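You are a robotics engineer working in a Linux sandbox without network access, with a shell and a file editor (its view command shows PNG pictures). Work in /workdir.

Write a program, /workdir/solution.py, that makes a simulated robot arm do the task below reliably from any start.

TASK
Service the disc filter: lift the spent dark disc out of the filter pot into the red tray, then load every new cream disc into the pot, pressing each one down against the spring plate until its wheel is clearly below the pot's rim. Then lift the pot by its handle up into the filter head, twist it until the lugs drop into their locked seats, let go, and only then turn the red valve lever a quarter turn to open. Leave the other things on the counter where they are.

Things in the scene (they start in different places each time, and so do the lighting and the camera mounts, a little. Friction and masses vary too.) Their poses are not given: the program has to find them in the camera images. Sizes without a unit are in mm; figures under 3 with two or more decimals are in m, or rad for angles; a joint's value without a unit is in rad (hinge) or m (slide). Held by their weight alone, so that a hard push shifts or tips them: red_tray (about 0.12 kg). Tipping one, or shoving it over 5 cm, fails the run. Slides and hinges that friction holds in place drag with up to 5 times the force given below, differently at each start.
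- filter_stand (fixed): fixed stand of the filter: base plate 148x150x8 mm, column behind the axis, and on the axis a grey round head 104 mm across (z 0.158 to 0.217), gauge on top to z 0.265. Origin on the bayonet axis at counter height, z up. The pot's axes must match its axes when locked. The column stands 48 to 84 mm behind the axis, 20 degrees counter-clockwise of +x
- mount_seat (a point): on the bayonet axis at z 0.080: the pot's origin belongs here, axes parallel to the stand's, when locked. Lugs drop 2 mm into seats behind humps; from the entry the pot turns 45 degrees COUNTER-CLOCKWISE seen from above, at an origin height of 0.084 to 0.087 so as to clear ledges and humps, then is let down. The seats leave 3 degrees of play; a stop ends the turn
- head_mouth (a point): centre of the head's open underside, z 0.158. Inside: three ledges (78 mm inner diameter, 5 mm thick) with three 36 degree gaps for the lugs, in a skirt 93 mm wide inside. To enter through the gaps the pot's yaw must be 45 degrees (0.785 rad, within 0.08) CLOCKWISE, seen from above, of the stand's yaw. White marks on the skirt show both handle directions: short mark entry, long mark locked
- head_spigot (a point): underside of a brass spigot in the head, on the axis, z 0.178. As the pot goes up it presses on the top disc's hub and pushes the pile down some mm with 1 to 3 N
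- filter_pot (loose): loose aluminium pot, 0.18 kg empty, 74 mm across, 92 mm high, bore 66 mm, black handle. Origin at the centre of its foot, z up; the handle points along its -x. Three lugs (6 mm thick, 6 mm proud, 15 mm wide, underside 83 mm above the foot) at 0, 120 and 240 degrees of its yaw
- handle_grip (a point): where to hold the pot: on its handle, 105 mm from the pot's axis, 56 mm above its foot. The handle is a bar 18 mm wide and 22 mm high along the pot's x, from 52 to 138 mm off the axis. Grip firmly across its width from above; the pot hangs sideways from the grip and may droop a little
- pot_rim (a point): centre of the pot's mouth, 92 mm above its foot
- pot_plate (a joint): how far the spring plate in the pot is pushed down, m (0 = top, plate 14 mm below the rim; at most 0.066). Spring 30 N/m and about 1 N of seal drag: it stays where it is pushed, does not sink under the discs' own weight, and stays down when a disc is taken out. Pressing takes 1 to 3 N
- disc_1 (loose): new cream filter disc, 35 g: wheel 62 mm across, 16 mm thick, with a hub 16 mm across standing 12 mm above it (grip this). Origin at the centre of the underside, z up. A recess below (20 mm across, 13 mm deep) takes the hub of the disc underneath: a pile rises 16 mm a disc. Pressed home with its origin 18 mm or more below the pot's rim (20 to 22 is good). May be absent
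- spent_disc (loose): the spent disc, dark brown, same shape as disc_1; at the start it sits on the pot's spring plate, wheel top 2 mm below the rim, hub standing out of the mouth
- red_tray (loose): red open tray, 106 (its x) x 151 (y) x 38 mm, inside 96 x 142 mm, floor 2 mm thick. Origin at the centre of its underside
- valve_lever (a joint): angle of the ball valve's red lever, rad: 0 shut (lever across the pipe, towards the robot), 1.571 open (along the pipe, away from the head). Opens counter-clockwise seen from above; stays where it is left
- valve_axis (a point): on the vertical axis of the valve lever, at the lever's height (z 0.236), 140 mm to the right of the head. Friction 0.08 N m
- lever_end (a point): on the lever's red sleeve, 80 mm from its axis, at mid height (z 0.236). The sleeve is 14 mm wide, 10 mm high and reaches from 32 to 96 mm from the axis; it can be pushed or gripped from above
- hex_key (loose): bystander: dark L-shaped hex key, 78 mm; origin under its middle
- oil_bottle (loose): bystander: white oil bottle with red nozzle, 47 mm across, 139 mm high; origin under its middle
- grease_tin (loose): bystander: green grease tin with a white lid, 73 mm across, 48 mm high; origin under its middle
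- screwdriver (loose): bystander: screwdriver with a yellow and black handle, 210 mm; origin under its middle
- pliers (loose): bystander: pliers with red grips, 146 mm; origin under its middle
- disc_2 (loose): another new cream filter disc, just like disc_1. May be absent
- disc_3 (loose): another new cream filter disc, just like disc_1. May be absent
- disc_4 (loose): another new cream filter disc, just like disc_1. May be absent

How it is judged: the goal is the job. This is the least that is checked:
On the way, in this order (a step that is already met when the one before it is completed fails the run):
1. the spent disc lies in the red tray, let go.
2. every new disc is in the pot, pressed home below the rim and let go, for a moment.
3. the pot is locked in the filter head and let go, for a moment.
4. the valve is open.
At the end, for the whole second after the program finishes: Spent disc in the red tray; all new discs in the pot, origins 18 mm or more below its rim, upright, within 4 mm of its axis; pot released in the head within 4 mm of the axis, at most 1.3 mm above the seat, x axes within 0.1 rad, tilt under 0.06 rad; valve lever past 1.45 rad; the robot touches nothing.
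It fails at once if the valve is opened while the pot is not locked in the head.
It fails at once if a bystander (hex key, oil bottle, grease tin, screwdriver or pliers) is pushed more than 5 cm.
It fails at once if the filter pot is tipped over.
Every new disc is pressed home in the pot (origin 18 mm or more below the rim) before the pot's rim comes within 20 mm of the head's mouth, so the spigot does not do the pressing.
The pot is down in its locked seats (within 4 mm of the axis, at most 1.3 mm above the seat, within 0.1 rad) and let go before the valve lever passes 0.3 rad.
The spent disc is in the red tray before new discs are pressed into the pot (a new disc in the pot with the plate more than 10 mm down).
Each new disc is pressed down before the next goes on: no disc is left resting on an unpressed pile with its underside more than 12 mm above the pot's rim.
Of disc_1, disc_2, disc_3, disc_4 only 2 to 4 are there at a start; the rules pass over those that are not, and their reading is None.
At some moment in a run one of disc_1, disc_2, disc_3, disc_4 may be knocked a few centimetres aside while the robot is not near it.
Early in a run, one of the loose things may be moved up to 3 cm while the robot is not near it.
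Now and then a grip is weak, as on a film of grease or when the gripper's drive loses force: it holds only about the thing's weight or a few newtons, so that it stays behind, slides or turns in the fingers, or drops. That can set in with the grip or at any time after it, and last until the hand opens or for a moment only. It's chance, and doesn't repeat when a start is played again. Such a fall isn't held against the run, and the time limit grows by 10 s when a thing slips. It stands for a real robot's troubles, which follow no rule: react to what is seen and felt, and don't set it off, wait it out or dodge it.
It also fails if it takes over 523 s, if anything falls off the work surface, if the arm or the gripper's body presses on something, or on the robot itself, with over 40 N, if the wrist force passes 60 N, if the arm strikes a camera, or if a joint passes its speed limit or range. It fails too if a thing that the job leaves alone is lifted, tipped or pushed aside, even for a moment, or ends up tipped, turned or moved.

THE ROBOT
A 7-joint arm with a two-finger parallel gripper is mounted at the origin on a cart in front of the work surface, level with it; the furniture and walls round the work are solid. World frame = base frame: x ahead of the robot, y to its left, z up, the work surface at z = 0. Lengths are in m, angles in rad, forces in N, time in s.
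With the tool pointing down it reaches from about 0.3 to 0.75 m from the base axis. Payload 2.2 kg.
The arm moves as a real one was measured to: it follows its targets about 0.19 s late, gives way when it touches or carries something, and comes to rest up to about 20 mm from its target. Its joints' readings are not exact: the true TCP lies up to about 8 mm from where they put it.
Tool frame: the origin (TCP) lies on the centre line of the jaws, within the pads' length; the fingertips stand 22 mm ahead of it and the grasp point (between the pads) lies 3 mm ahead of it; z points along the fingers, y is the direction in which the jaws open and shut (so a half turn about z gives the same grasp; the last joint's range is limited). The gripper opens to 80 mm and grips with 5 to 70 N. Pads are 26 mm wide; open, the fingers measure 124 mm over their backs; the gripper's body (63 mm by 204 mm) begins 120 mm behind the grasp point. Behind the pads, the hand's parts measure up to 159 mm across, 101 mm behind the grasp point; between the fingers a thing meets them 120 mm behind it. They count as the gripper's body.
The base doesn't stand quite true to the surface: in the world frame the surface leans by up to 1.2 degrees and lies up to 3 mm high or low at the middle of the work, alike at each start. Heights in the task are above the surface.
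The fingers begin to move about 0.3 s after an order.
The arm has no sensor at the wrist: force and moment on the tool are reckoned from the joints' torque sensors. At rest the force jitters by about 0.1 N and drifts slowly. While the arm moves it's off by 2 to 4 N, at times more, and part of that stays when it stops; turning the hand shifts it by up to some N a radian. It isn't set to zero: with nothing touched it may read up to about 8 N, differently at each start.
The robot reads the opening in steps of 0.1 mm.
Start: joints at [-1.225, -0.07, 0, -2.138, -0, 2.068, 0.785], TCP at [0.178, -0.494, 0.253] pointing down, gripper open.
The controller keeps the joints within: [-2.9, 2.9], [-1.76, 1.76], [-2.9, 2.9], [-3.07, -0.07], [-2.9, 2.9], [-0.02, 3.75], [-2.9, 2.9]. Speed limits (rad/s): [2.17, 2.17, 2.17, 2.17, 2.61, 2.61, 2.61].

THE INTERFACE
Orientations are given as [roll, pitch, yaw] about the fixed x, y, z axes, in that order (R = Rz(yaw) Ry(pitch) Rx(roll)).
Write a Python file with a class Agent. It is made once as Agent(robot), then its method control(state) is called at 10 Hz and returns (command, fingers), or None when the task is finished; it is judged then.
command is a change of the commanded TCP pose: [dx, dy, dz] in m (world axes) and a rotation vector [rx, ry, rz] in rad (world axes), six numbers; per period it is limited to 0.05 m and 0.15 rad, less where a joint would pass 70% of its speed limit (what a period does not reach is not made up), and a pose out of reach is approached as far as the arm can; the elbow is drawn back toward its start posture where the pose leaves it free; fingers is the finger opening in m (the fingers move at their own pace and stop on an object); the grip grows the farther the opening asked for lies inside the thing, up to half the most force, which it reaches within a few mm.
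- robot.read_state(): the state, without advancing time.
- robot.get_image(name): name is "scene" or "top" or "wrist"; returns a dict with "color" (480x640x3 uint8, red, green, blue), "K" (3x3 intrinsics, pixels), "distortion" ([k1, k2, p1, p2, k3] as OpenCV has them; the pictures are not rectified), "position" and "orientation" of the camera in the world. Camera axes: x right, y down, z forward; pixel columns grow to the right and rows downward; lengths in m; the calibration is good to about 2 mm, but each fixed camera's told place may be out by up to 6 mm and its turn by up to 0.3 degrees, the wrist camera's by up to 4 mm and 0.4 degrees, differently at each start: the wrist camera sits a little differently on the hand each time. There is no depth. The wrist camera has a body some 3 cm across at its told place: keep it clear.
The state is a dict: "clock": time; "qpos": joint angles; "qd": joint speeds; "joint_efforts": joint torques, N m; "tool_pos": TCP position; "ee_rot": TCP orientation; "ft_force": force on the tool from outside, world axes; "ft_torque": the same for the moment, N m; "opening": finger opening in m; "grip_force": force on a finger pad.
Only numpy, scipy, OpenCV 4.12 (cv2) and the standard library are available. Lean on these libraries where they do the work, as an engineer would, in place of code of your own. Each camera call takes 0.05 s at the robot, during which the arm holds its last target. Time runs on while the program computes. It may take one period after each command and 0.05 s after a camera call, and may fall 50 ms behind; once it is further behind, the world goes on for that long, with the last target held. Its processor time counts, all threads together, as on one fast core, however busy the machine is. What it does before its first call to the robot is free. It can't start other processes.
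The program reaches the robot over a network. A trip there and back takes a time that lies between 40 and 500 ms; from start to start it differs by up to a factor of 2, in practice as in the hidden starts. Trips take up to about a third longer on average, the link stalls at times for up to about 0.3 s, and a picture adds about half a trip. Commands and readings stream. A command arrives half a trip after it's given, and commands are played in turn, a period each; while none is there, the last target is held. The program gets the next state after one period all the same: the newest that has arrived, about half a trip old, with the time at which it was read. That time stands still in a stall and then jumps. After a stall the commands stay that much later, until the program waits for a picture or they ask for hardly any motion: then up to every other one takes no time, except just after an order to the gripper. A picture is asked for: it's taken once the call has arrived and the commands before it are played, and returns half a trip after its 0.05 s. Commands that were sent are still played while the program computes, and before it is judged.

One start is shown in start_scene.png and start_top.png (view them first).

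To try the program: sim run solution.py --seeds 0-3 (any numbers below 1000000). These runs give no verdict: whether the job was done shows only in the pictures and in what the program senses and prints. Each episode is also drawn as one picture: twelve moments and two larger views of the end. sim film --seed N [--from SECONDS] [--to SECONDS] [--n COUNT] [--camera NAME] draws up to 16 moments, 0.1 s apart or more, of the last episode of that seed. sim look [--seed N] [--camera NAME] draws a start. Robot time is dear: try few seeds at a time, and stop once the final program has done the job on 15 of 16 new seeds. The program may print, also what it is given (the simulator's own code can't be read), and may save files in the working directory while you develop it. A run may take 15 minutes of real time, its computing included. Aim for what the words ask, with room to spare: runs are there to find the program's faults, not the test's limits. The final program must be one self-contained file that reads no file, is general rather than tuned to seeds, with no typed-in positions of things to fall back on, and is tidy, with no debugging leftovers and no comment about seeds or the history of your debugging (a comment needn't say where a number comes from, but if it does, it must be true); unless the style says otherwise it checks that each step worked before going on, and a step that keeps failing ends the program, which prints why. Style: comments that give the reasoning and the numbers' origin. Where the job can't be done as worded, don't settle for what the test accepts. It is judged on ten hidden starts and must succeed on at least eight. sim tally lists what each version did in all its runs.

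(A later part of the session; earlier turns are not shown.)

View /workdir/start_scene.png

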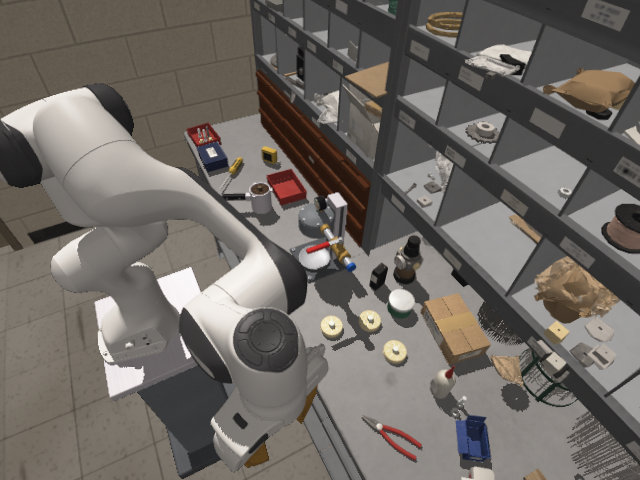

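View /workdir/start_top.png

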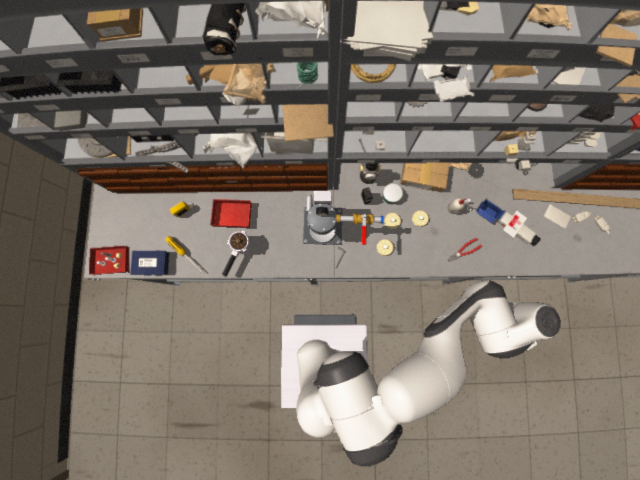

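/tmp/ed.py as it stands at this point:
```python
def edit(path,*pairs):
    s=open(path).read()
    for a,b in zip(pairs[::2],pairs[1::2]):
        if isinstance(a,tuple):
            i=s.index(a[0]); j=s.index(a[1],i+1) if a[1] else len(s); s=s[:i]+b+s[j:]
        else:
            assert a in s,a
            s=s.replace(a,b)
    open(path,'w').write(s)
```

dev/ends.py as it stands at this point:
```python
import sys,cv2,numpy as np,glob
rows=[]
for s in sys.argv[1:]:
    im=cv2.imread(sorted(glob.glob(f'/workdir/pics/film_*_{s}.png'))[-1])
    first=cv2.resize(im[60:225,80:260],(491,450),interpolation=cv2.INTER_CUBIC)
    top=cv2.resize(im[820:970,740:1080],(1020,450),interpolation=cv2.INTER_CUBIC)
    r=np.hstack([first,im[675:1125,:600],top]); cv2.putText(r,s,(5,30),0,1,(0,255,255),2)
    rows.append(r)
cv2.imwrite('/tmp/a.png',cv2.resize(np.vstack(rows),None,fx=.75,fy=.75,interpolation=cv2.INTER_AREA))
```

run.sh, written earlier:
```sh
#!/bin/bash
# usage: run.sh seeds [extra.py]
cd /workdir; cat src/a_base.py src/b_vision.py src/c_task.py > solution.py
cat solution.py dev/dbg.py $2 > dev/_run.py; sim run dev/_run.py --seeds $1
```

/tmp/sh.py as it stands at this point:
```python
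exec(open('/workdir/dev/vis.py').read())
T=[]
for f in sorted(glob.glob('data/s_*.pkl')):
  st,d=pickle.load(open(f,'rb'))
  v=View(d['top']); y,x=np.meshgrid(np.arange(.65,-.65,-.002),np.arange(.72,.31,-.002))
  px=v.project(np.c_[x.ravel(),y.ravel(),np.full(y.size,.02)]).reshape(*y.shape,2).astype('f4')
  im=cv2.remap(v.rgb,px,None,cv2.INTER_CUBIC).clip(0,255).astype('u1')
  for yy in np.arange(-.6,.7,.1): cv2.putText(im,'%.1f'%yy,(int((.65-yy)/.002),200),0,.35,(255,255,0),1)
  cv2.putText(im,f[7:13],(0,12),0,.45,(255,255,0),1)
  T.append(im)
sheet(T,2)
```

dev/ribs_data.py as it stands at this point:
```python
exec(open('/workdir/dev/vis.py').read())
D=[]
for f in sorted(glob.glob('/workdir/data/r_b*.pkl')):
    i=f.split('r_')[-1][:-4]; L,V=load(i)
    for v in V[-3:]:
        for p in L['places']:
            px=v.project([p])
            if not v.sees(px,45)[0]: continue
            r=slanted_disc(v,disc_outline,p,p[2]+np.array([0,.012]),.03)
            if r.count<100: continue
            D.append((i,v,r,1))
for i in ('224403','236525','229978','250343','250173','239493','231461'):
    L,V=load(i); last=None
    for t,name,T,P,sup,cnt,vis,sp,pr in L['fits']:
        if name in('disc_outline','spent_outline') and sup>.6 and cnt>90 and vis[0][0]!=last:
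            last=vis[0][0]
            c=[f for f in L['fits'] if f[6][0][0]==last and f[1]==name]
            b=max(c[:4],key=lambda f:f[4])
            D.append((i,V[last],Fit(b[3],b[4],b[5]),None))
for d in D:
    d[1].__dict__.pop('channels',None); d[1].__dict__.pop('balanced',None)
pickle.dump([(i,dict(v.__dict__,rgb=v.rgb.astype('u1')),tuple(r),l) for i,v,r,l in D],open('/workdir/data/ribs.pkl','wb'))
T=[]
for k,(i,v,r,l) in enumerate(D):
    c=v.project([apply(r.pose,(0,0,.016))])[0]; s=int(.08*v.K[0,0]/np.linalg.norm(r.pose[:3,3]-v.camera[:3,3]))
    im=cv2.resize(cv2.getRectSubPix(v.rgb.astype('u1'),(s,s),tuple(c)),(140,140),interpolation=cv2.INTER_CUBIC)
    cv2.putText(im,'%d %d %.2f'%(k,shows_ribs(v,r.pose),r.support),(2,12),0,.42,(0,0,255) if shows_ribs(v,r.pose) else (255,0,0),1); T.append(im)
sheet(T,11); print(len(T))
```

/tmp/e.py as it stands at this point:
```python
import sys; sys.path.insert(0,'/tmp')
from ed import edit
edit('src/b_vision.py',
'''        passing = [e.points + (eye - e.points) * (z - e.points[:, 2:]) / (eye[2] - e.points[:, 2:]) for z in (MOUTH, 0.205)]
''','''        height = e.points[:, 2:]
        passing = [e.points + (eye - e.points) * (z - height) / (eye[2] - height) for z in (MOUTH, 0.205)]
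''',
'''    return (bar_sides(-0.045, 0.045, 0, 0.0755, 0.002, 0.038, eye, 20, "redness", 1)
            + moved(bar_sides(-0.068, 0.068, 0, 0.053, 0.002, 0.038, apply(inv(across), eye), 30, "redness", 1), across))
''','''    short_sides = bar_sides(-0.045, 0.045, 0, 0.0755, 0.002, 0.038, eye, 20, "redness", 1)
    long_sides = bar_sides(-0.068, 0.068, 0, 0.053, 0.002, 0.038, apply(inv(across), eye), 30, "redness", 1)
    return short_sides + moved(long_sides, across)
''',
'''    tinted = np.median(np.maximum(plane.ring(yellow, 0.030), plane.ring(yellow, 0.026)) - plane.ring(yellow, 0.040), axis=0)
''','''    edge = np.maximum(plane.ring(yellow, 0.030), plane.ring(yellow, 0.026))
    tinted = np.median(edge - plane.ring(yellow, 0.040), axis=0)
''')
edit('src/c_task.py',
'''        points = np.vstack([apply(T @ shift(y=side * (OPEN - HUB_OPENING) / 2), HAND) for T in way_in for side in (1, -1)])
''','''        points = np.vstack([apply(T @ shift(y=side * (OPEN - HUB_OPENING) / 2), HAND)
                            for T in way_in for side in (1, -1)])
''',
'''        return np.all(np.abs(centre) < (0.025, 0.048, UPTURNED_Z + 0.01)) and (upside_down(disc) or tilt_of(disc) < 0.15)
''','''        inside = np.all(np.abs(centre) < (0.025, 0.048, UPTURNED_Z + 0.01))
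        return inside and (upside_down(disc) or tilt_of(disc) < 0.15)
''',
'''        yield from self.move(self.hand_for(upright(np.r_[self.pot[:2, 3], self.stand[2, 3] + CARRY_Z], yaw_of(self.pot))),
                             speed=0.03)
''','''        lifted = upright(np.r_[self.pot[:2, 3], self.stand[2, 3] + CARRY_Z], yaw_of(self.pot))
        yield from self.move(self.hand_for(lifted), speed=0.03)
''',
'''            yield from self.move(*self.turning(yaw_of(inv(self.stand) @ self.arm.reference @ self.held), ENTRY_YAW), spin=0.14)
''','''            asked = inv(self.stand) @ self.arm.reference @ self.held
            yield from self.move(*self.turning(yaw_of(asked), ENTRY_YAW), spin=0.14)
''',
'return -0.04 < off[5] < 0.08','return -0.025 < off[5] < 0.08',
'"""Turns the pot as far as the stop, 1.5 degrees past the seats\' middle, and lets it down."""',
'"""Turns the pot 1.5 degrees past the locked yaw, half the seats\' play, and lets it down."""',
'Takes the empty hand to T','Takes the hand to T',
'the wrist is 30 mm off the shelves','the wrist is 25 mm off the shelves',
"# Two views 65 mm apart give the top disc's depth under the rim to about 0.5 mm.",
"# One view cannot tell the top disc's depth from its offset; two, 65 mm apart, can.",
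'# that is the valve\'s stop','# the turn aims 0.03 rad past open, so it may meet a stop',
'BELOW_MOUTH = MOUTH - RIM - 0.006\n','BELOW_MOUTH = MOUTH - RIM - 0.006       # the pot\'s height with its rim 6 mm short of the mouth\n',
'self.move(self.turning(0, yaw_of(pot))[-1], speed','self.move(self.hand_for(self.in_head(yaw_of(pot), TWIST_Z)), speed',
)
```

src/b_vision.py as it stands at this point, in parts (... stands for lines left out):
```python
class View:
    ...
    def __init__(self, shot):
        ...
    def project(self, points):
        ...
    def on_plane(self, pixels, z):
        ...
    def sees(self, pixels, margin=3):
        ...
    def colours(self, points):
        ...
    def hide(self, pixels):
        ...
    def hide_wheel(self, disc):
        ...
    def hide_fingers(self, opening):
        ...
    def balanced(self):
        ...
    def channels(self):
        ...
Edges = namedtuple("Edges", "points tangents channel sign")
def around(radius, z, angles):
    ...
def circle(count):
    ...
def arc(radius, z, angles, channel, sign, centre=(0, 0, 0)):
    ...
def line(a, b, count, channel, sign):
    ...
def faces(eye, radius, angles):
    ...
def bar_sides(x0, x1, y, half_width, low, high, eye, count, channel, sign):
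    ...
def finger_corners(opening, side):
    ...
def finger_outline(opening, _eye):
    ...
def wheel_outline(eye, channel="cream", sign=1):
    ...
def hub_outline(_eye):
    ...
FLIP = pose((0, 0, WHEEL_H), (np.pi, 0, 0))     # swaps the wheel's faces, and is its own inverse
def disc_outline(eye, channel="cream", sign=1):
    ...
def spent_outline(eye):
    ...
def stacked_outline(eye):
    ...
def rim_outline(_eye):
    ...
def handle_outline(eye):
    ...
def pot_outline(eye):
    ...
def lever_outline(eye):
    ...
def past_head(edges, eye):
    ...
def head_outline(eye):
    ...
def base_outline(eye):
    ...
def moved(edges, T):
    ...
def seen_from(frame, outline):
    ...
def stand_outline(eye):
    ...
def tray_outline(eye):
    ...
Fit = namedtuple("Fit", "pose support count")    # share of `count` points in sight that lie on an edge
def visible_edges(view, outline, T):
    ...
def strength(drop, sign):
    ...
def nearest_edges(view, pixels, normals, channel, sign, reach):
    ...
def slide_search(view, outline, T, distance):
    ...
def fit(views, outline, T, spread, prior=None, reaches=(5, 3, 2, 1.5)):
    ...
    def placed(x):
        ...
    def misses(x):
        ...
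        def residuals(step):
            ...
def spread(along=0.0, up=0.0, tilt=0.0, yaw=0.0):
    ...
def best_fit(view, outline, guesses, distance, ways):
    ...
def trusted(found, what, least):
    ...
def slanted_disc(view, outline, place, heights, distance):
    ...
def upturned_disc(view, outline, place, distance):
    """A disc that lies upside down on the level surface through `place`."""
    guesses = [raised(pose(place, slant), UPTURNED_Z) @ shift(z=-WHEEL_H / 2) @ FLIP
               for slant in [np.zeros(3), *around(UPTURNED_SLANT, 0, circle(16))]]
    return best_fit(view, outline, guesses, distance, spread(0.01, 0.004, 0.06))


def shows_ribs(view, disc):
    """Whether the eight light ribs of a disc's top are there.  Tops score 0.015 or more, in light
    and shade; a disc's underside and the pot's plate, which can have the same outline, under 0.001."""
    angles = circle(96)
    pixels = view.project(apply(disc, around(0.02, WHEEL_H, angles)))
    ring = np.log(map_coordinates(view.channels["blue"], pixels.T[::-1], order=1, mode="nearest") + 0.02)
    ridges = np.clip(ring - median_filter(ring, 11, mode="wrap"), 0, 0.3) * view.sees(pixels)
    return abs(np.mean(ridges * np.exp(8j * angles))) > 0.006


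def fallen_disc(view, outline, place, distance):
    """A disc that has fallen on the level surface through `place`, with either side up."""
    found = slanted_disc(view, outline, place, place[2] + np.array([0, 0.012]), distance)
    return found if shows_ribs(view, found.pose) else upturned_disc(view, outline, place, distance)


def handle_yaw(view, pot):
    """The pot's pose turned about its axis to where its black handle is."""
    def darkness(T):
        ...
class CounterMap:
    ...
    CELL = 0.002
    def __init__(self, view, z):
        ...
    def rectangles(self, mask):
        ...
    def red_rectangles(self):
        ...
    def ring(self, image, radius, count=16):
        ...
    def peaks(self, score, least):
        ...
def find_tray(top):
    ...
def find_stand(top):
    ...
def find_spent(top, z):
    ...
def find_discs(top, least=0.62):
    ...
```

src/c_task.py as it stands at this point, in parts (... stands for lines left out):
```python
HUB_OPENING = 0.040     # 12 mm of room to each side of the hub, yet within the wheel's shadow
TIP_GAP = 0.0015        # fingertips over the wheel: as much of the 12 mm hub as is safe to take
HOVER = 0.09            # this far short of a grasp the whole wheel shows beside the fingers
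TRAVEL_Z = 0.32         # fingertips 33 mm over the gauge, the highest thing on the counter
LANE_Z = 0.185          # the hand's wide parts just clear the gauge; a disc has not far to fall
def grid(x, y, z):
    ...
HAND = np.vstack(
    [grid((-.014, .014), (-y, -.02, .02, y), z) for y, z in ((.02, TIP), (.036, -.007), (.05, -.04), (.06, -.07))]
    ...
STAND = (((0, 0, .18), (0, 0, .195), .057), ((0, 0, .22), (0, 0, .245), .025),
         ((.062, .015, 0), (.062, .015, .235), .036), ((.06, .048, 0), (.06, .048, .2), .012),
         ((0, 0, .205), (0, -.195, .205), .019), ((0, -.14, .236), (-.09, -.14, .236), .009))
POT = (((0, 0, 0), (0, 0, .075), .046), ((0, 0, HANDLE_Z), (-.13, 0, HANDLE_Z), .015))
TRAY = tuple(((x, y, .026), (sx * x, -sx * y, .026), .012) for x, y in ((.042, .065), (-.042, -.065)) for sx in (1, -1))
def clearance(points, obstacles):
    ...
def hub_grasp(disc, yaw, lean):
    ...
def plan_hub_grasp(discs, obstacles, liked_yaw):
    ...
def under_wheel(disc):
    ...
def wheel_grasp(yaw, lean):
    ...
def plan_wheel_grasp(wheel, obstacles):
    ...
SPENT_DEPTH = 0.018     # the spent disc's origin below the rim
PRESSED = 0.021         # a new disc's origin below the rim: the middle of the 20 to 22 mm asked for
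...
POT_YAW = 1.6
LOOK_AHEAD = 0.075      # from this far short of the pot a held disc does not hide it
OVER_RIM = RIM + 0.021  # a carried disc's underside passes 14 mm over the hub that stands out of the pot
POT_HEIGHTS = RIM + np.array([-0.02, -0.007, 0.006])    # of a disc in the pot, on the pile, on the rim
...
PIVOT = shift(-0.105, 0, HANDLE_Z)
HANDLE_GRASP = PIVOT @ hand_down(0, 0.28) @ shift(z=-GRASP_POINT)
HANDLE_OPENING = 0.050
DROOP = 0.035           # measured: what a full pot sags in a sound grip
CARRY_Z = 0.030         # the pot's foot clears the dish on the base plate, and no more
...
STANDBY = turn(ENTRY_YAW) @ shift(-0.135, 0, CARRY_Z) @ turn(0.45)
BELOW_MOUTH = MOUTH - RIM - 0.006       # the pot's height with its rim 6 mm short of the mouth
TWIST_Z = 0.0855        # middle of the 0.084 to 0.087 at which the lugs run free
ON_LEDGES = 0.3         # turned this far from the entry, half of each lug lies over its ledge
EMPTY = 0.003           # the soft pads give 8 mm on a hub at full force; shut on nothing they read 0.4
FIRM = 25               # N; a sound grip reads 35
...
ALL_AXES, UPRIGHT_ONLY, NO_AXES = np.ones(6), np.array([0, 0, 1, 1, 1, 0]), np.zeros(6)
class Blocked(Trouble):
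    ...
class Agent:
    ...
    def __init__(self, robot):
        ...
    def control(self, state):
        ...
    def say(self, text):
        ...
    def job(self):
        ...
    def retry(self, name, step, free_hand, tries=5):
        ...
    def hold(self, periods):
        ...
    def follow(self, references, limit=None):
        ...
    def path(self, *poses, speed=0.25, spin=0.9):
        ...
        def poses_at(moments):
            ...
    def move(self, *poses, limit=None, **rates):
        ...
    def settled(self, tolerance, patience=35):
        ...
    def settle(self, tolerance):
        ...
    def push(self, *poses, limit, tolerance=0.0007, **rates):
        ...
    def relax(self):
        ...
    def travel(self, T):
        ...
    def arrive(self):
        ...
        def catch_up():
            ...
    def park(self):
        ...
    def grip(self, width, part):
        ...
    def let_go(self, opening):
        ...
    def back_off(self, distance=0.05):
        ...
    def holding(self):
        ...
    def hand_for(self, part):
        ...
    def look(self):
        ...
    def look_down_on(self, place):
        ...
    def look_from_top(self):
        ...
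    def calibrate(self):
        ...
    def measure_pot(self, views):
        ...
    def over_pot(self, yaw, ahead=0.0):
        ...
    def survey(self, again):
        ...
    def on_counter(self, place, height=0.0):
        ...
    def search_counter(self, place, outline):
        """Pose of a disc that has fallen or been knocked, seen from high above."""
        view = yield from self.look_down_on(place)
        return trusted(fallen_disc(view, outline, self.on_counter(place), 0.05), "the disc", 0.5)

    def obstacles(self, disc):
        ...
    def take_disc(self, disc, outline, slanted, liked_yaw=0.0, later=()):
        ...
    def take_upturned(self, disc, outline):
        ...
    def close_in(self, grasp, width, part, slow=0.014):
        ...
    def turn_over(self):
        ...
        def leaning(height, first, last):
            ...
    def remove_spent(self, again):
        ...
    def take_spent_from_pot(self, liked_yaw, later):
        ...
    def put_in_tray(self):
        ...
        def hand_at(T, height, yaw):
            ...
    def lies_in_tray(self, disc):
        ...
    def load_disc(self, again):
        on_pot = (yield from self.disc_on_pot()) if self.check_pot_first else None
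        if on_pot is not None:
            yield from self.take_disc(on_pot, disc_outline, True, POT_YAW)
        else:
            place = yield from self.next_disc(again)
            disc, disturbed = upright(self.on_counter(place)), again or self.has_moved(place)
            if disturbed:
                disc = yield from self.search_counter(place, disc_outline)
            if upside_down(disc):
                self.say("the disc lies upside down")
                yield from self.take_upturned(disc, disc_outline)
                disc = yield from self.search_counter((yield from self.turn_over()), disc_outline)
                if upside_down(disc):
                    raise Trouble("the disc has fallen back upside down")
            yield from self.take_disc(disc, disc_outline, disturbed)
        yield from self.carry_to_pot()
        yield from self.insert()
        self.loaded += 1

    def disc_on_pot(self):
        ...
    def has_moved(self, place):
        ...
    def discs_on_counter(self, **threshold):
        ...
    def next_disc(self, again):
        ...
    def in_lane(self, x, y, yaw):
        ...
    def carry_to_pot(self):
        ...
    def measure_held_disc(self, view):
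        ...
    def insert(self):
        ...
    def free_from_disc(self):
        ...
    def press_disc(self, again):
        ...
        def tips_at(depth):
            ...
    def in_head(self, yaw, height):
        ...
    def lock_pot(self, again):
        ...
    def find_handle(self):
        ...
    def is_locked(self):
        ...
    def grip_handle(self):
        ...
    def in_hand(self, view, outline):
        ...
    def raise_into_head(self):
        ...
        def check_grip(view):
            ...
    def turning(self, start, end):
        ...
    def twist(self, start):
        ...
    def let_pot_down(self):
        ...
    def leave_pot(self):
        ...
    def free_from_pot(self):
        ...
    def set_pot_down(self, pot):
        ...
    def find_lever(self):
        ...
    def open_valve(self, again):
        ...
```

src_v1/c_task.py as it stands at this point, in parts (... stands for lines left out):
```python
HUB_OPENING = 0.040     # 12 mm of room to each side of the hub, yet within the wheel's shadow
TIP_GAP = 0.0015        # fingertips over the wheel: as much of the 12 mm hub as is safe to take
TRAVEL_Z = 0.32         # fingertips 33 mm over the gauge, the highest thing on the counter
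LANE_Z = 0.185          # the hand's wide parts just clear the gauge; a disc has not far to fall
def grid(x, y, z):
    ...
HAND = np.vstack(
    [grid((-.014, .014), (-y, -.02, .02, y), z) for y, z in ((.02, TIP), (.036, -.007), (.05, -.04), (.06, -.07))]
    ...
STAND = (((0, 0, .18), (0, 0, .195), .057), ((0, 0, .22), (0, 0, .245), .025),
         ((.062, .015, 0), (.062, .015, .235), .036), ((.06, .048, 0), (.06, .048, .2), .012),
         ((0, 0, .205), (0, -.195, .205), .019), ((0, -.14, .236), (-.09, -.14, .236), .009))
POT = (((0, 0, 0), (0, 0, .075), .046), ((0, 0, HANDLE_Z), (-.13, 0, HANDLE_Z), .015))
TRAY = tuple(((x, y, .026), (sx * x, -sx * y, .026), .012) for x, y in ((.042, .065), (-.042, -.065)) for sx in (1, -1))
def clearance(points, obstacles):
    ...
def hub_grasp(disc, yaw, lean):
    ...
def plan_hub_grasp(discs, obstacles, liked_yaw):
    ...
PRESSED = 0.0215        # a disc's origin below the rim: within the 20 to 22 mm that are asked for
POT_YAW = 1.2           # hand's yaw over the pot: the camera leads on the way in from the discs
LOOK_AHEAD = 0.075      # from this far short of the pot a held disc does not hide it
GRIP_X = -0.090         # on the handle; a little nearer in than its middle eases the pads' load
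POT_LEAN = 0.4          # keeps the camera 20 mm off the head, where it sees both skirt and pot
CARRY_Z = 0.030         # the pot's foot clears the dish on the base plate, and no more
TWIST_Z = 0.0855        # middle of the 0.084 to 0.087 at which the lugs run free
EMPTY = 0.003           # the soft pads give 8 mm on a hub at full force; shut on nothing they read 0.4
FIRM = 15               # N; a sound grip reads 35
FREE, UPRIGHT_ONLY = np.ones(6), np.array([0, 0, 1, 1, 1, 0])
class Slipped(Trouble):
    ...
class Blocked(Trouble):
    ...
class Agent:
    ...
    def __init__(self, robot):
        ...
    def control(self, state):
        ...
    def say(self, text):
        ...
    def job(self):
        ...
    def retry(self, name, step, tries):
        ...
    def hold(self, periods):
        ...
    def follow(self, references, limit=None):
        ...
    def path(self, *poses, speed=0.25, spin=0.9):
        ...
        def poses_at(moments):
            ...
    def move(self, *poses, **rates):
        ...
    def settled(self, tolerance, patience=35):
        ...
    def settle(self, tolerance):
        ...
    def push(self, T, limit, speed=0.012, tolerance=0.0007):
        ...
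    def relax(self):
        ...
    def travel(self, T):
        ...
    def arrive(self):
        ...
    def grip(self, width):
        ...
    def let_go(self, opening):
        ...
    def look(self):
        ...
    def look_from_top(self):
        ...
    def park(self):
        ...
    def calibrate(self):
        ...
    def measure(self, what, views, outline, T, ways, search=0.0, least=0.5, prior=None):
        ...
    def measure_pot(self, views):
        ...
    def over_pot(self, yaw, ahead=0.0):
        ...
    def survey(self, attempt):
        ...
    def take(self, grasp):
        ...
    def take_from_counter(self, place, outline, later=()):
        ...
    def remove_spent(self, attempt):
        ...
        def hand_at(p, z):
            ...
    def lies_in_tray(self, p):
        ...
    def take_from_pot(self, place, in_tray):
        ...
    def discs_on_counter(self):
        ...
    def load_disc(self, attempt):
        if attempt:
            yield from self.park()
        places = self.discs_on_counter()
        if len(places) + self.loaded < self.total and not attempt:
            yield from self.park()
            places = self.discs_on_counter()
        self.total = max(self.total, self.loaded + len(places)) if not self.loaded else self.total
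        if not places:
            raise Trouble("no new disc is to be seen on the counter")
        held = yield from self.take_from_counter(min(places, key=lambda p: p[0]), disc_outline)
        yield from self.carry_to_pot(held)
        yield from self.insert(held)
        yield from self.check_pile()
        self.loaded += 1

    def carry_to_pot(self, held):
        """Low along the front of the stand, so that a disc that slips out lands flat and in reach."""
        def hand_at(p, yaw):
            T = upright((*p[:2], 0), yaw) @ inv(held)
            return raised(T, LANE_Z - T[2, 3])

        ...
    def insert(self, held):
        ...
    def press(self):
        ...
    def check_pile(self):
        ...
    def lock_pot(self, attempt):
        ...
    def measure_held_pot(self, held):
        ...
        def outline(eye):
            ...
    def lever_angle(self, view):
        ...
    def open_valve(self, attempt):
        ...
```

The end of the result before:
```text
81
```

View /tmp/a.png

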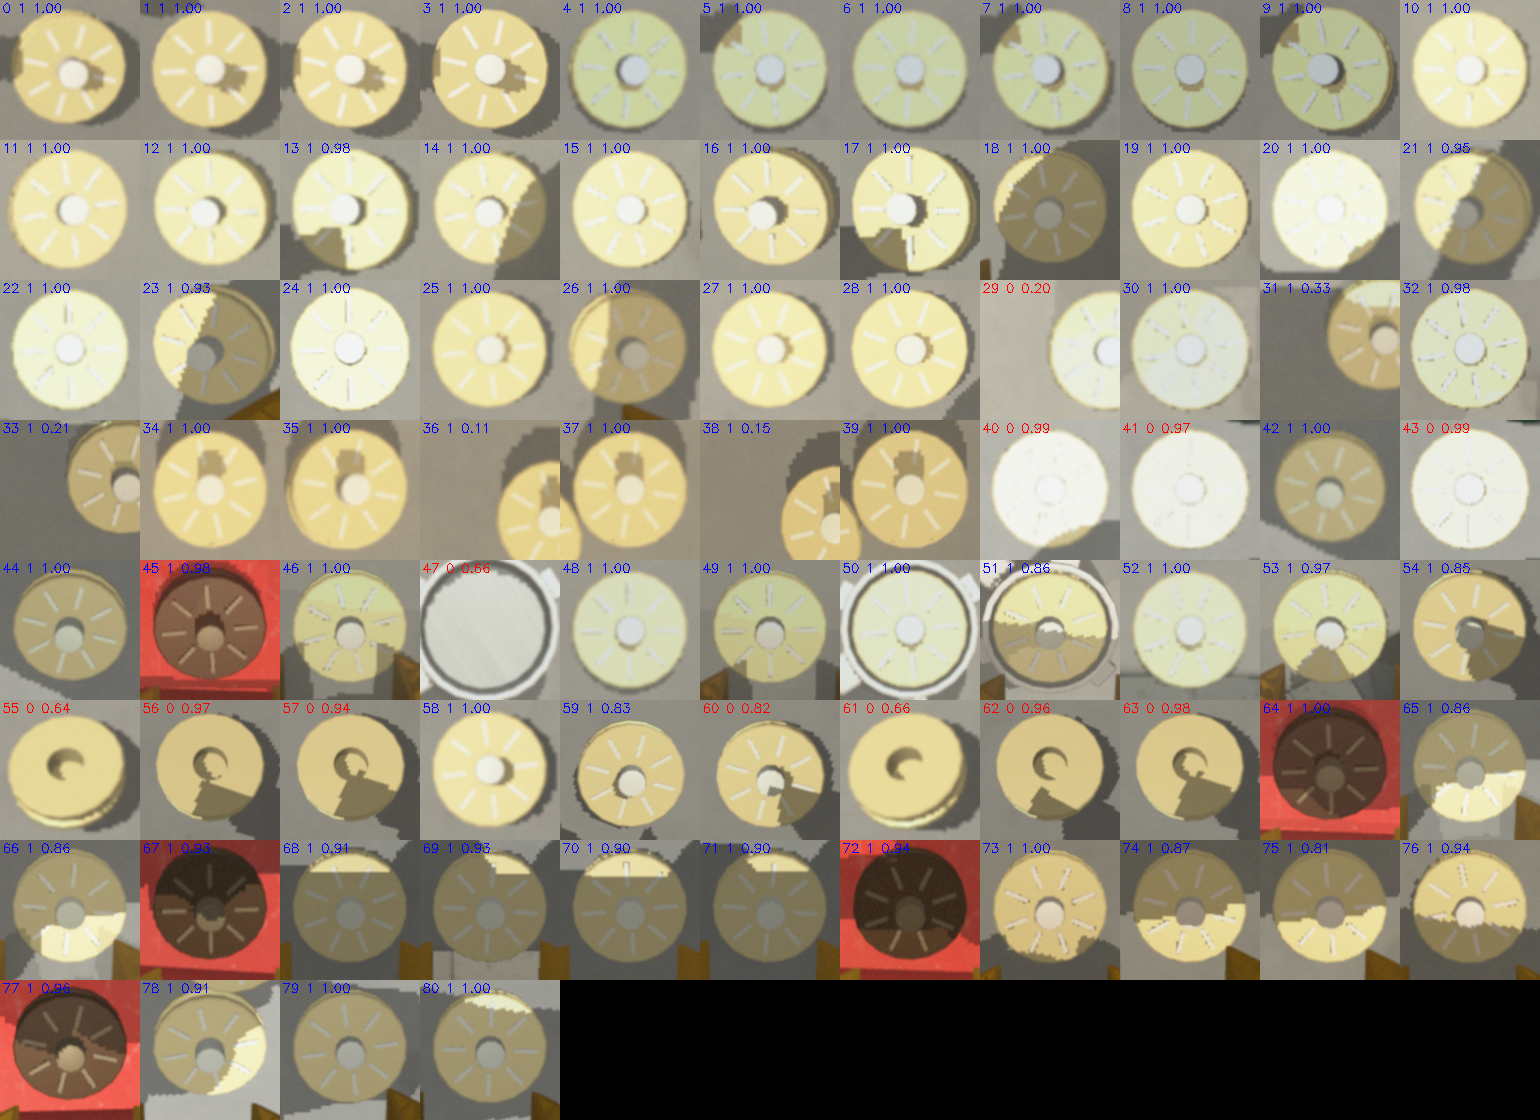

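```bash
cd /workdir && cat > dev/ribs2.py <<'EOF'
exec(open('/workdir/dev/vis.py').read())
D=[]
for i,d,r,l in pickle.load(open('/workdir/data/ribs.pkl','rb')):
    v=View.__new__(View); v.__dict__.update(d); v.rgb=v.rgb.astype('f4'); D.append((i,v,Fit(*r)))
def score(view,disc,mode,radii,ch='blue',clip=.3):
    angles=circle(96); out=[]
    for R in radii:
        px=view.project(apply(disc,around(R,WHEEL_H,angles)))
        ring=np.log(map_coordinates(view.channels[ch],px.T[::-1],order=1,mode='nearest')+.02)
        d=ring-median_filter(ring,11,mode='wrap')
        out.append(np.clip(abs(d) if mode else d,0,clip)*view.sees(px))
    m=np.mean(out,0)
    return abs(np.mean(m*np.exp(8j*angles))), abs(np.mean(m*np.exp(8j*angles)))/(m.mean()+1e-9)
for k,(i,v,r) in enumerate(D):
    if r.support<.5: continue
    print(k,i,'up' if upside_down(r.pose) else '  ','%.2f'%tilt_of(r.pose),' old %.4f'%score(v,r.pose,0,[.02])[0],' abs %.4f %.2f'%score(v,r.pose,1,np.linspace(.016,.025,5)),' absclip %.4f %.2f'%score(v,r.pose,1,np.linspace(.016,.025,5),clip=.04))
EOF
python3 dev/ribs2.py
```

```text
0 b226926    0.05  old 0.0559  abs 0.0467 0.71  absclip 0.0085 0.45
1 b226926    0.02  old 0.0555  abs 0.0467 0.80  absclip 0.0091 0.55
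2 b226926    0.02  old 0.0518  abs 0.0451 0.74  absclip 0.0092 0.54
3 b226926    0.02  old 0.0540  abs 0.0505 0.79  absclip 0.0087 0.57
4 b226945    0.02  old 0.0330  abs 0.0306 0.81  absclip 0.0095 0.64
5 b226945    0.01  old 0.0283  abs 0.0268 0.75  absclip 0.0093 0.62
6 b226945    0.01  old 0.0291  abs 0.0273 0.80  absclip 0.0093 0.63
7 b226945    0.01  old 0.0299  abs 0.0279 0.75  absclip 0.0093 0.61
8 b226945    0.02  old 0.0316  abs 0.0302 0.85  absclip 0.0086 0.68
9 b226945    0.01  old 0.0347  abs 0.0345 0.79  absclip 0.0087 0.63
10 b228935    0.02  old 0.0318  abs 0.0283 0.81  absclip 0.0095 0.65
11 b228935    0.02  old 0.0420  abs 0.0378 0.83  absclip 0.0100 0.64
12 b228935    0.03  old 0.0308  abs 0.0273 0.80  absclip 0.0097 0.64
13 b228935    0.01  old 0.0225  abs 0.0202 0.73  absclip 0.0088 0.62
14 b228935    0.03  old 0.0342  abs 0.0282 0.71  absclip 0.0084 0.53
15 b228935    0.03  old 0.0333  abs 0.0300 0.81  absclip 0.0095 0.63
16 b228935    0.03  old 0.0380  abs 0.0367 0.84  absclip 0.0091 0.65
17 b228935    0.01  old 0.0302  abs 0.0308 0.80  absclip 0.0086 0.63
18 b228935    0.03  old 0.0466  abs 0.0423 0.77  absclip 0.0083 0.49
19 b228935    0.02  old 0.0347  abs 0.0339 0.85  absclip 0.0089 0.67
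20 b229393    0.02  old 0.0109  abs 0.0112 0.78  absclip 0.0081 0.74
21 b229393    0.03  old 0.0287  abs 0.0228 0.65  absclip 0.0072 0.45
22 b229393    0.02  old 0.0139  abs 0.0142 0.77  absclip 0.0086 0.71
23 b229393    0.03  old 0.0335  abs 0.0305 0.75  absclip 0.0079 0.54
24 b229393    0.01  old 0.0135  abs 0.0156 0.81  absclip 0.0084 0.74
25 b229735    0.02  old 0.0371  abs 0.0323 0.81  absclip 0.0097 0.63
26 b229735    0.03  old 0.0321  abs 0.0273 0.69  absclip 0.0082 0.49
27 b229735    0.03  old 0.0347  abs 0.0310 0.81  absclip 0.0097 0.63
28 b229735    0.02  old 0.0363  abs 0.0343 0.85  absclip 0.0089 0.67
30 b236304    0.01  old 0.0071  abs 0.0070 0.54  absclip 0.0053 0.49
32 b236304    0.04  old 0.0196  abs 0.0199 0.78  absclip 0.0081 0.63
34 b256367    0.01  old 0.0415  abs 0.0370 0.78  absclip 0.0090 0.56
35 b256367    0.03  old 0.0412  abs 0.0373 0.77  absclip 0.0089 0.53
37 b256367    0.01  old 0.0421  abs 0.0377 0.77  absclip 0.0091 0.54
39 b256367    0.01  old 0.0444  abs 0.0421 0.80  absclip 0.0084 0.56
40 b260905    0.02  old 0.0015  abs 0.0029 0.58  absclip 0.0026 0.59
41 b260905    0.03  old 0.0024  abs 0.0031 0.65  absclip 0.0031 0.65
42 b260905    0.04  old 0.0409  abs 0.0362 0.78  absclip 0.0092 0.54
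43 b260905    0.01  old 0.0040  abs 0.0055 0.75  absclip 0.0051 0.75
44 b260905    0.03  old 0.0455  abs 0.0425 0.83  absclip 0.0089 0.59
45 224403    0.00  old 0.0485  abs 0.0475 0.77  absclip 0.0085 0.45
46 224403    0.01  old 0.0240  abs 0.0259 0.72  absclip 0.0077 0.52
47 224403    0.30  old 0.0003  abs 0.0002 0.08  absclip 0.0002 0.08
48 224403    0.01  old 0.0176  abs 0.0170 0.77  absclip 0.0087 0.65
49 224403    0.03  old 0.0262  abs 0.0255 0.75  absclip 0.0074 0.55
50 224403    0.02  old 0.0147  abs 0.0148 0.79  absclip 0.0078 0.69
51 224403    0.02  old 0.0255  abs 0.0263 0.74  absclip 0.0080 0.55
52 224403    0.02  old 0.0192  abs 0.0155 0.78  absclip 0.0085 0.68
53 224403    0.02  old 0.0206  abs 0.0208 0.75  absclip 0.0067 0.57
54 236525    0.01  old 0.0421  abs 0.0421 0.83  absclip 0.0080 0.57
55 236525    0.19  old 0.0001  abs 0.0003 0.09  absclip 0.0002 0.07
56 236525 up 2.62  old 0.0002  abs 0.0003 0.08  absclip 0.0003 0.08
57 236525 up 2.64  old 0.0004  abs 0.0000 0.01  absclip 0.0000 0.01
58 236525    0.03  old 0.0408  abs 0.0372 0.81  absclip 0.0095 0.59
59 236525 up 3.12  old 0.0062  abs 0.0034 0.07  absclip 0.0007 0.05
60 236525 up 3.09  old 0.0051  abs 0.0041 0.09  absclip 0.0012 0.09
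61 236525    0.19  old 0.0000  abs 0.0006 0.16  absclip 0.0002 0.06
62 236525 up 2.62  old 0.0003  abs 0.0003 0.11  absclip 0.0003 0.11
63 236525 up 2.63  old 0.0002  abs 0.0002 0.05  absclip 0.0002 0.05
64 250343    0.00  old 0.0518  abs 0.0480 0.66  absclip 0.0058 0.25
65 250343    0.01  old 0.0336  abs 0.0301 0.74  absclip 0.0070 0.49
66 250343    0.01  old 0.0277  abs 0.0269 0.72  absclip 0.0066 0.47
67 250173    0.00  old 0.0574  abs 0.0518 0.54  absclip 0.0050 0.19
68 250173    0.01  old 0.0405  abs 0.0378 0.79  absclip 0.0078 0.50
69 250173    0.00  old 0.0432  abs 0.0393 0.76  absclip 0.0080 0.50
70 250173    0.01  old 0.0401  abs 0.0374 0.77  absclip 0.0080 0.52
71 250173    0.01  old 0.0428  abs 0.0400 0.75  absclip 0.0079 0.47
72 239493    0.00  old 0.0601  abs 0.0518 0.55  absclip 0.0043 0.15
73 239493    0.00  old 0.0432  abs 0.0391 0.74  absclip 0.0078 0.53
74 239493    0.01  old 0.0404  abs 0.0360 0.68  absclip 0.0072 0.43
75 239493    0.01  old 0.0339  abs 0.0362 0.78  absclip 0.0074 0.55
76 239493    0.01  old 0.0341  abs 0.0340 0.81  absclip 0.0073 0.56
77 231461    0.00  old 0.0514  abs 0.0476 0.67  absclip 0.0060 0.29
78 231461    0.01  old 0.0358  abs 0.0326 0.74  absclip 0.0071 0.48
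79 231461    0.01  old 0.0411  abs 0.0391 0.85  absclip 0.0084 0.61
80 231461    0.01  old 0.0407  abs 0.0395 0.79  absclip 0.0078 0.50
```

```bash
cd /workdir && cat > /tmp/e.py <<'EOF'
import sys; sys.path.insert(0,'/tmp')
from ed import edit
edit('src/b_vision.py',
('def shows_ribs','def fallen_disc'),'''def shows_ribs(view, disc):
    """Whether the eight ribs of a disc's top are there.  Glare leaves only faint dark lines of them,
    so what counts is not their contrast but the share of all unevenness round the wheel that comes
    eight times a turn.  Measured: 0.5 or more on tops, under 0.2 on undersides and the pot's plate."""
    angles, uneven = circle(96), 0
    for radius in np.linspace(0.016, 0.025, 5):
        pixels = view.project(apply(disc, around(radius, WHEEL_H, angles)))
        ring = np.log(map_coordinates(view.channels["blue"], pixels.T[::-1], order=1, mode="nearest") + 0.02)
        uneven += np.minimum(np.abs(ring - median_filter(ring, 11, mode="wrap")), 0.3) * view.sees(pixels)
    return abs(np.sum(uneven * np.exp(8j * angles))) > 0.33 * np.sum(uneven)


''')
edit('src/c_task.py',
'''            disc, disturbed = upright(self.on_counter(place)), again or self.has_moved(place)
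            if disturbed:
''','''            disc = upright(self.on_counter(place))
            # A disc that is knocked aside stays flat; one that has left the hand can lie any way.
            fallen = again or (self.lost_at is not None and self.has_moved(place))
            if fallen:
''',
'take_disc(disc, disc_outline, disturbed)','take_disc(disc, disc_outline, fallen)',
'Pose of a disc that has fallen or been knocked, seen','Pose of a disc that has fallen, seen')
EOF
python3 /tmp/e.py; cat dev/inject.py > dev/x_glare.py; cat >> dev/x_glare.py <<'EOF'
FAULTS=[('drop just after lifting disc 2',lambda s,w,P: s.loaded==1 and 'carry_to_pot' in w and P[2,3]>0.012,'drop',0.8)]
EOF
dev/run.sh 113-114 dev/x_glare.py
```

```text
seed 113: ran (216.77 s, 3.35 s of it while the program computed)
  peaks (forces smoothed over 0.04 s; joint_speed as a share of its limit): {'wrist_N': 3.96, 'joint_speed': 0.42}
  printed:
    [  8.5 s] finding the parts: done
    [ 34.6 s] taking out the spent disc: done
    [ 66.3 s] loading disc 1 of 2: done
    [ 74.9 s] the top disc is 21.2 mm below the rim and 0.4 mm off the axis
    [ 74.9 s] pressing disc 1 of 2: done
    [ 89.6 s] >>> inject drop just after lifting disc 2
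    [ 91.6 s] loading disc 2 of 2: it has slipped out of the fingers
    [133.2 s] loading disc 2 of 2: done
    [141.5 s] the top disc is 21.1 mm below the rim and 0.8 mm off the axis
    [141.5 s] pressing disc 2 of 2: done
    [191.0 s] the pot hangs +0.018 rad and -1.5 mm from its seat
    [191.0 s] locking the pot: done
    [214.5 s] the lever stands at 1.57 rad
    [214.5 s] opening the valve: done
    [214.5 s] the filter is serviced
    r_260905
seed 114: ran (215.88 s, 3.43 s of it while the program computed)
  peaks (forces smoothed over 0.04 s; joint_speed as a share of its limit): {'wrist_N': 3.95, 'joint_speed': 0.43}
  printed:
    [  8.0 s] finding the parts: done
    [ 33.7 s] taking out the spent disc: done
    [ 66.4 s] loading disc 1 of 2: done
    [ 75.2 s] the top disc is 21.7 mm below the rim and 0.5 mm off the axis
    [ 75.2 s] pressing disc 1 of 2: done
    [ 90.2 s] >>> inject drop just after lifting disc 2
    [ 92.2 s] loading disc 2 of 2: it has slipped out of the fingers
    [128.8 s] loading disc 2 of 2: done
    [137.3 s] the top disc is 21.0 mm below the rim and 0.7 mm off the axis
    [137.3 s] pressing disc 2 of 2: done
    [189.7 s] the pot hangs +0.021 rad and -0.7 mm from its seat
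    [189.7 s] locking the pot: done
    [213.5 s] the lever stands at 1.56 rad
    [213.5 s] opening the valve: done
    [213.5 s] the filter is serviced
    r_236304
seed 113 drawn, picture: /workdir/pics/film_72_113.png
seed 114 drawn, picture: /workdir/pics/film_72_114.png
2 run
```

```bash
cd /workdir && cp dev/x_glare.py dev/x_flip.py; cat >> dev/x_flip.py <<'EOF'
_sr=shows_ribs; _once=[1]
def shows_ribs(v,d):
    if _A[0].loaded==1 and _once: _once.pop(); return False
    return _sr(v,d)
_A4=Agent
class Agent(_A4):
    def __init__(s,r): super().__init__(r); s.press_depth=0.018
EOF
dev/run.sh 114 dev/x_flip.py
```

```text
seed 114: ran (361.92 s, 5.97 s of it while the program computed)
  peaks (forces smoothed over 0.04 s; joint_speed as a share of its limit): {'wrist_N': 3.95, 'joint_speed': 0.43}
  printed:
    [  7.9 s] finding the parts: done
    [ 33.6 s] taking out the spent disc: done
    [ 67.4 s] loading disc 1 of 2: done
    [ 75.5 s] pressing disc 1 of 2: the top disc is 17.5 mm below the rim and 0.2 mm off the axis
    [ 90.7 s] pressing disc 1 of 2: the top disc is 18.8 mm below the rim and 0.2 mm off the axis
    [105.5 s] the top disc is 20.7 mm below the rim and 0.2 mm off the axis
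    [105.5 s] pressing disc 1 of 2: done
    [120.5 s] >>> inject drop just after lifting disc 2
    [122.7 s] loading disc 2 of 2: it has slipped out of the fingers
    [131.9 s] the disc lies upside down
    [187.9 s] loading disc 2 of 2: the disc has fallen back upside down
    [195.1 s] the disc lies upside down
    [273.4 s] loading disc 2 of 2: done
    [282.1 s] the top disc is 21.8 mm below the rim and 0.6 mm off the axis
    [282.1 s] pressing disc 2 of 2: done
    [334.5 s] the pot hangs +0.021 rad and -1.0 mm from its seat
    [334.5 s] locking the pot: done
    [359.5 s] the lever stands at 1.56 rad
    [359.5 s] opening the valve: done
    [359.5 s] the filter is serviced
    r_236304
seed 114 drawn, picture: /workdir/pics/film_73_114.png
1 run
```

```bash
cd /workdir && cat src/a_base.py src/b_vision.py src/c_task.py > solution.py && awk 'length>120' solution.py; sim run solution.py --seeds 200-203 | grep -v ": done"; sim tally | tail -1; python3 dev/ends.py 200 201 202 203
```

View /tmp/a.png

```text
seed 200: ran (260.27 s, 3.73 s of it while the program computed)
  peaks (forces smoothed over 0.04 s; joint_speed as a share of its limit): {'wrist_N': 5.43, 'joint_speed': 0.42}
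  printed:
    [ 71.6 s] the top disc is 21.1 mm below the rim and 0.6 mm off the axis
    [111.4 s] the top disc is 21.0 mm below the rim and 1.6 mm off the axis
    [152.4 s] the top disc is 21.0 mm below the rim and 1.6 mm off the axis
    [172.8 s] locking the pot: the pot has turned in the fingers
    [186.0 s] the grip holds only 16 N
    [189.4 s] locking the pot: the grip has gone slack
    [234.5 s] the pot hangs +0.022 rad and -0.9 mm from its seat
    [258.0 s] the lever stands at 1.56 rad
    [258.0 s] the filter is serviced
seed 201: ran (285.16 s, 3.37 s of it while the program computed)
  peaks (forces smoothed over 0.04 s; joint_speed as a share of its limit): {'wrist_N': 4.9, 'joint_speed': 0.42}
  printed:
    [ 76.4 s] the top disc is 21.0 mm below the rim and 0.1 mm off the axis
    [119.2 s] the top disc is 20.9 mm below the rim and 0.2 mm off the axis
    [162.8 s] the top disc is 20.8 mm below the rim and 0.3 mm off the axis
    [206.4 s] the top disc is 21.1 mm below the rim and 0.4 mm off the axis
    [219.5 s] the grip holds only 10 N
    [258.7 s] the pot hangs +0.018 rad and -1.5 mm from its seat
    [282.7 s] the lever stands at 1.56 rad
    [282.7 s] the filter is serviced
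seed 202: ran (322.02 s, 5.27 s of it while the program computed)
  peaks (forces smoothed over 0.04 s; joint_speed as a share of its limit): {'wrist_N': 15.27, 'joint_speed': 0.43}
  printed:
    [ 20.2 s] the grip holds only 1 N
    [ 74.5 s] the top disc is 21.0 mm below the rim and 0.5 mm off the axis
    [ 89.4 s] loading disc 2 of 2: it has slipped out of the fingers
    [101.1 s] the disc lies upside down
    [157.8 s] loading disc 2 of 2: the disc has fallen back upside down
    [164.3 s] the disc lies upside down
    [251.3 s] the top disc is 21.0 mm below the rim and 1.0 mm off the axis
    [297.4 s] the pot hangs +0.019 rad and -1.6 mm from its seat
    [319.8 s] the lever stands at 1.57 rad
    [319.8 s] the filter is serviced
seed 203: ran (294.03 s, 3.38 s of it while the program computed)
  peaks (forces smoothed over 0.04 s; joint_speed as a share of its limit): {'wrist_N': 5.32, 'joint_speed': 0.43}
  printed:
    [ 79.3 s] the top disc is 21.4 mm below the rim and 0.7 mm off the axis
    [122.2 s] the top disc is 21.0 mm below the rim and 0.8 mm off the axis
    [167.5 s] the top disc is 20.9 mm below the rim and 0.8 mm off the axis
    [213.4 s] the top disc is 20.9 mm below the rim and 0.9 mm off the axis
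    [266.8 s] the pot hangs +0.018 rad and -1.1 mm from its seat
    [291.6 s] the lever stands at 1.56 rad
    [291.6 s] the filter is serviced
seed 200 drawn, picture: /workdir/pics/film_77_200.png
seed 201 drawn, picture: /workdir/pics/film_77_201.png
seed 202 drawn, picture: /workdir/pics/film_77_202.png
seed 203 drawn, picture: /workdir/pics/film_77_203.png
4 run
version 31, solution.py as it stands: 4 runs, on seeds 200-203; peak wrist force 15 N, highest fall 7 mm, largest shift of a thing to be left alone 6 mm
```

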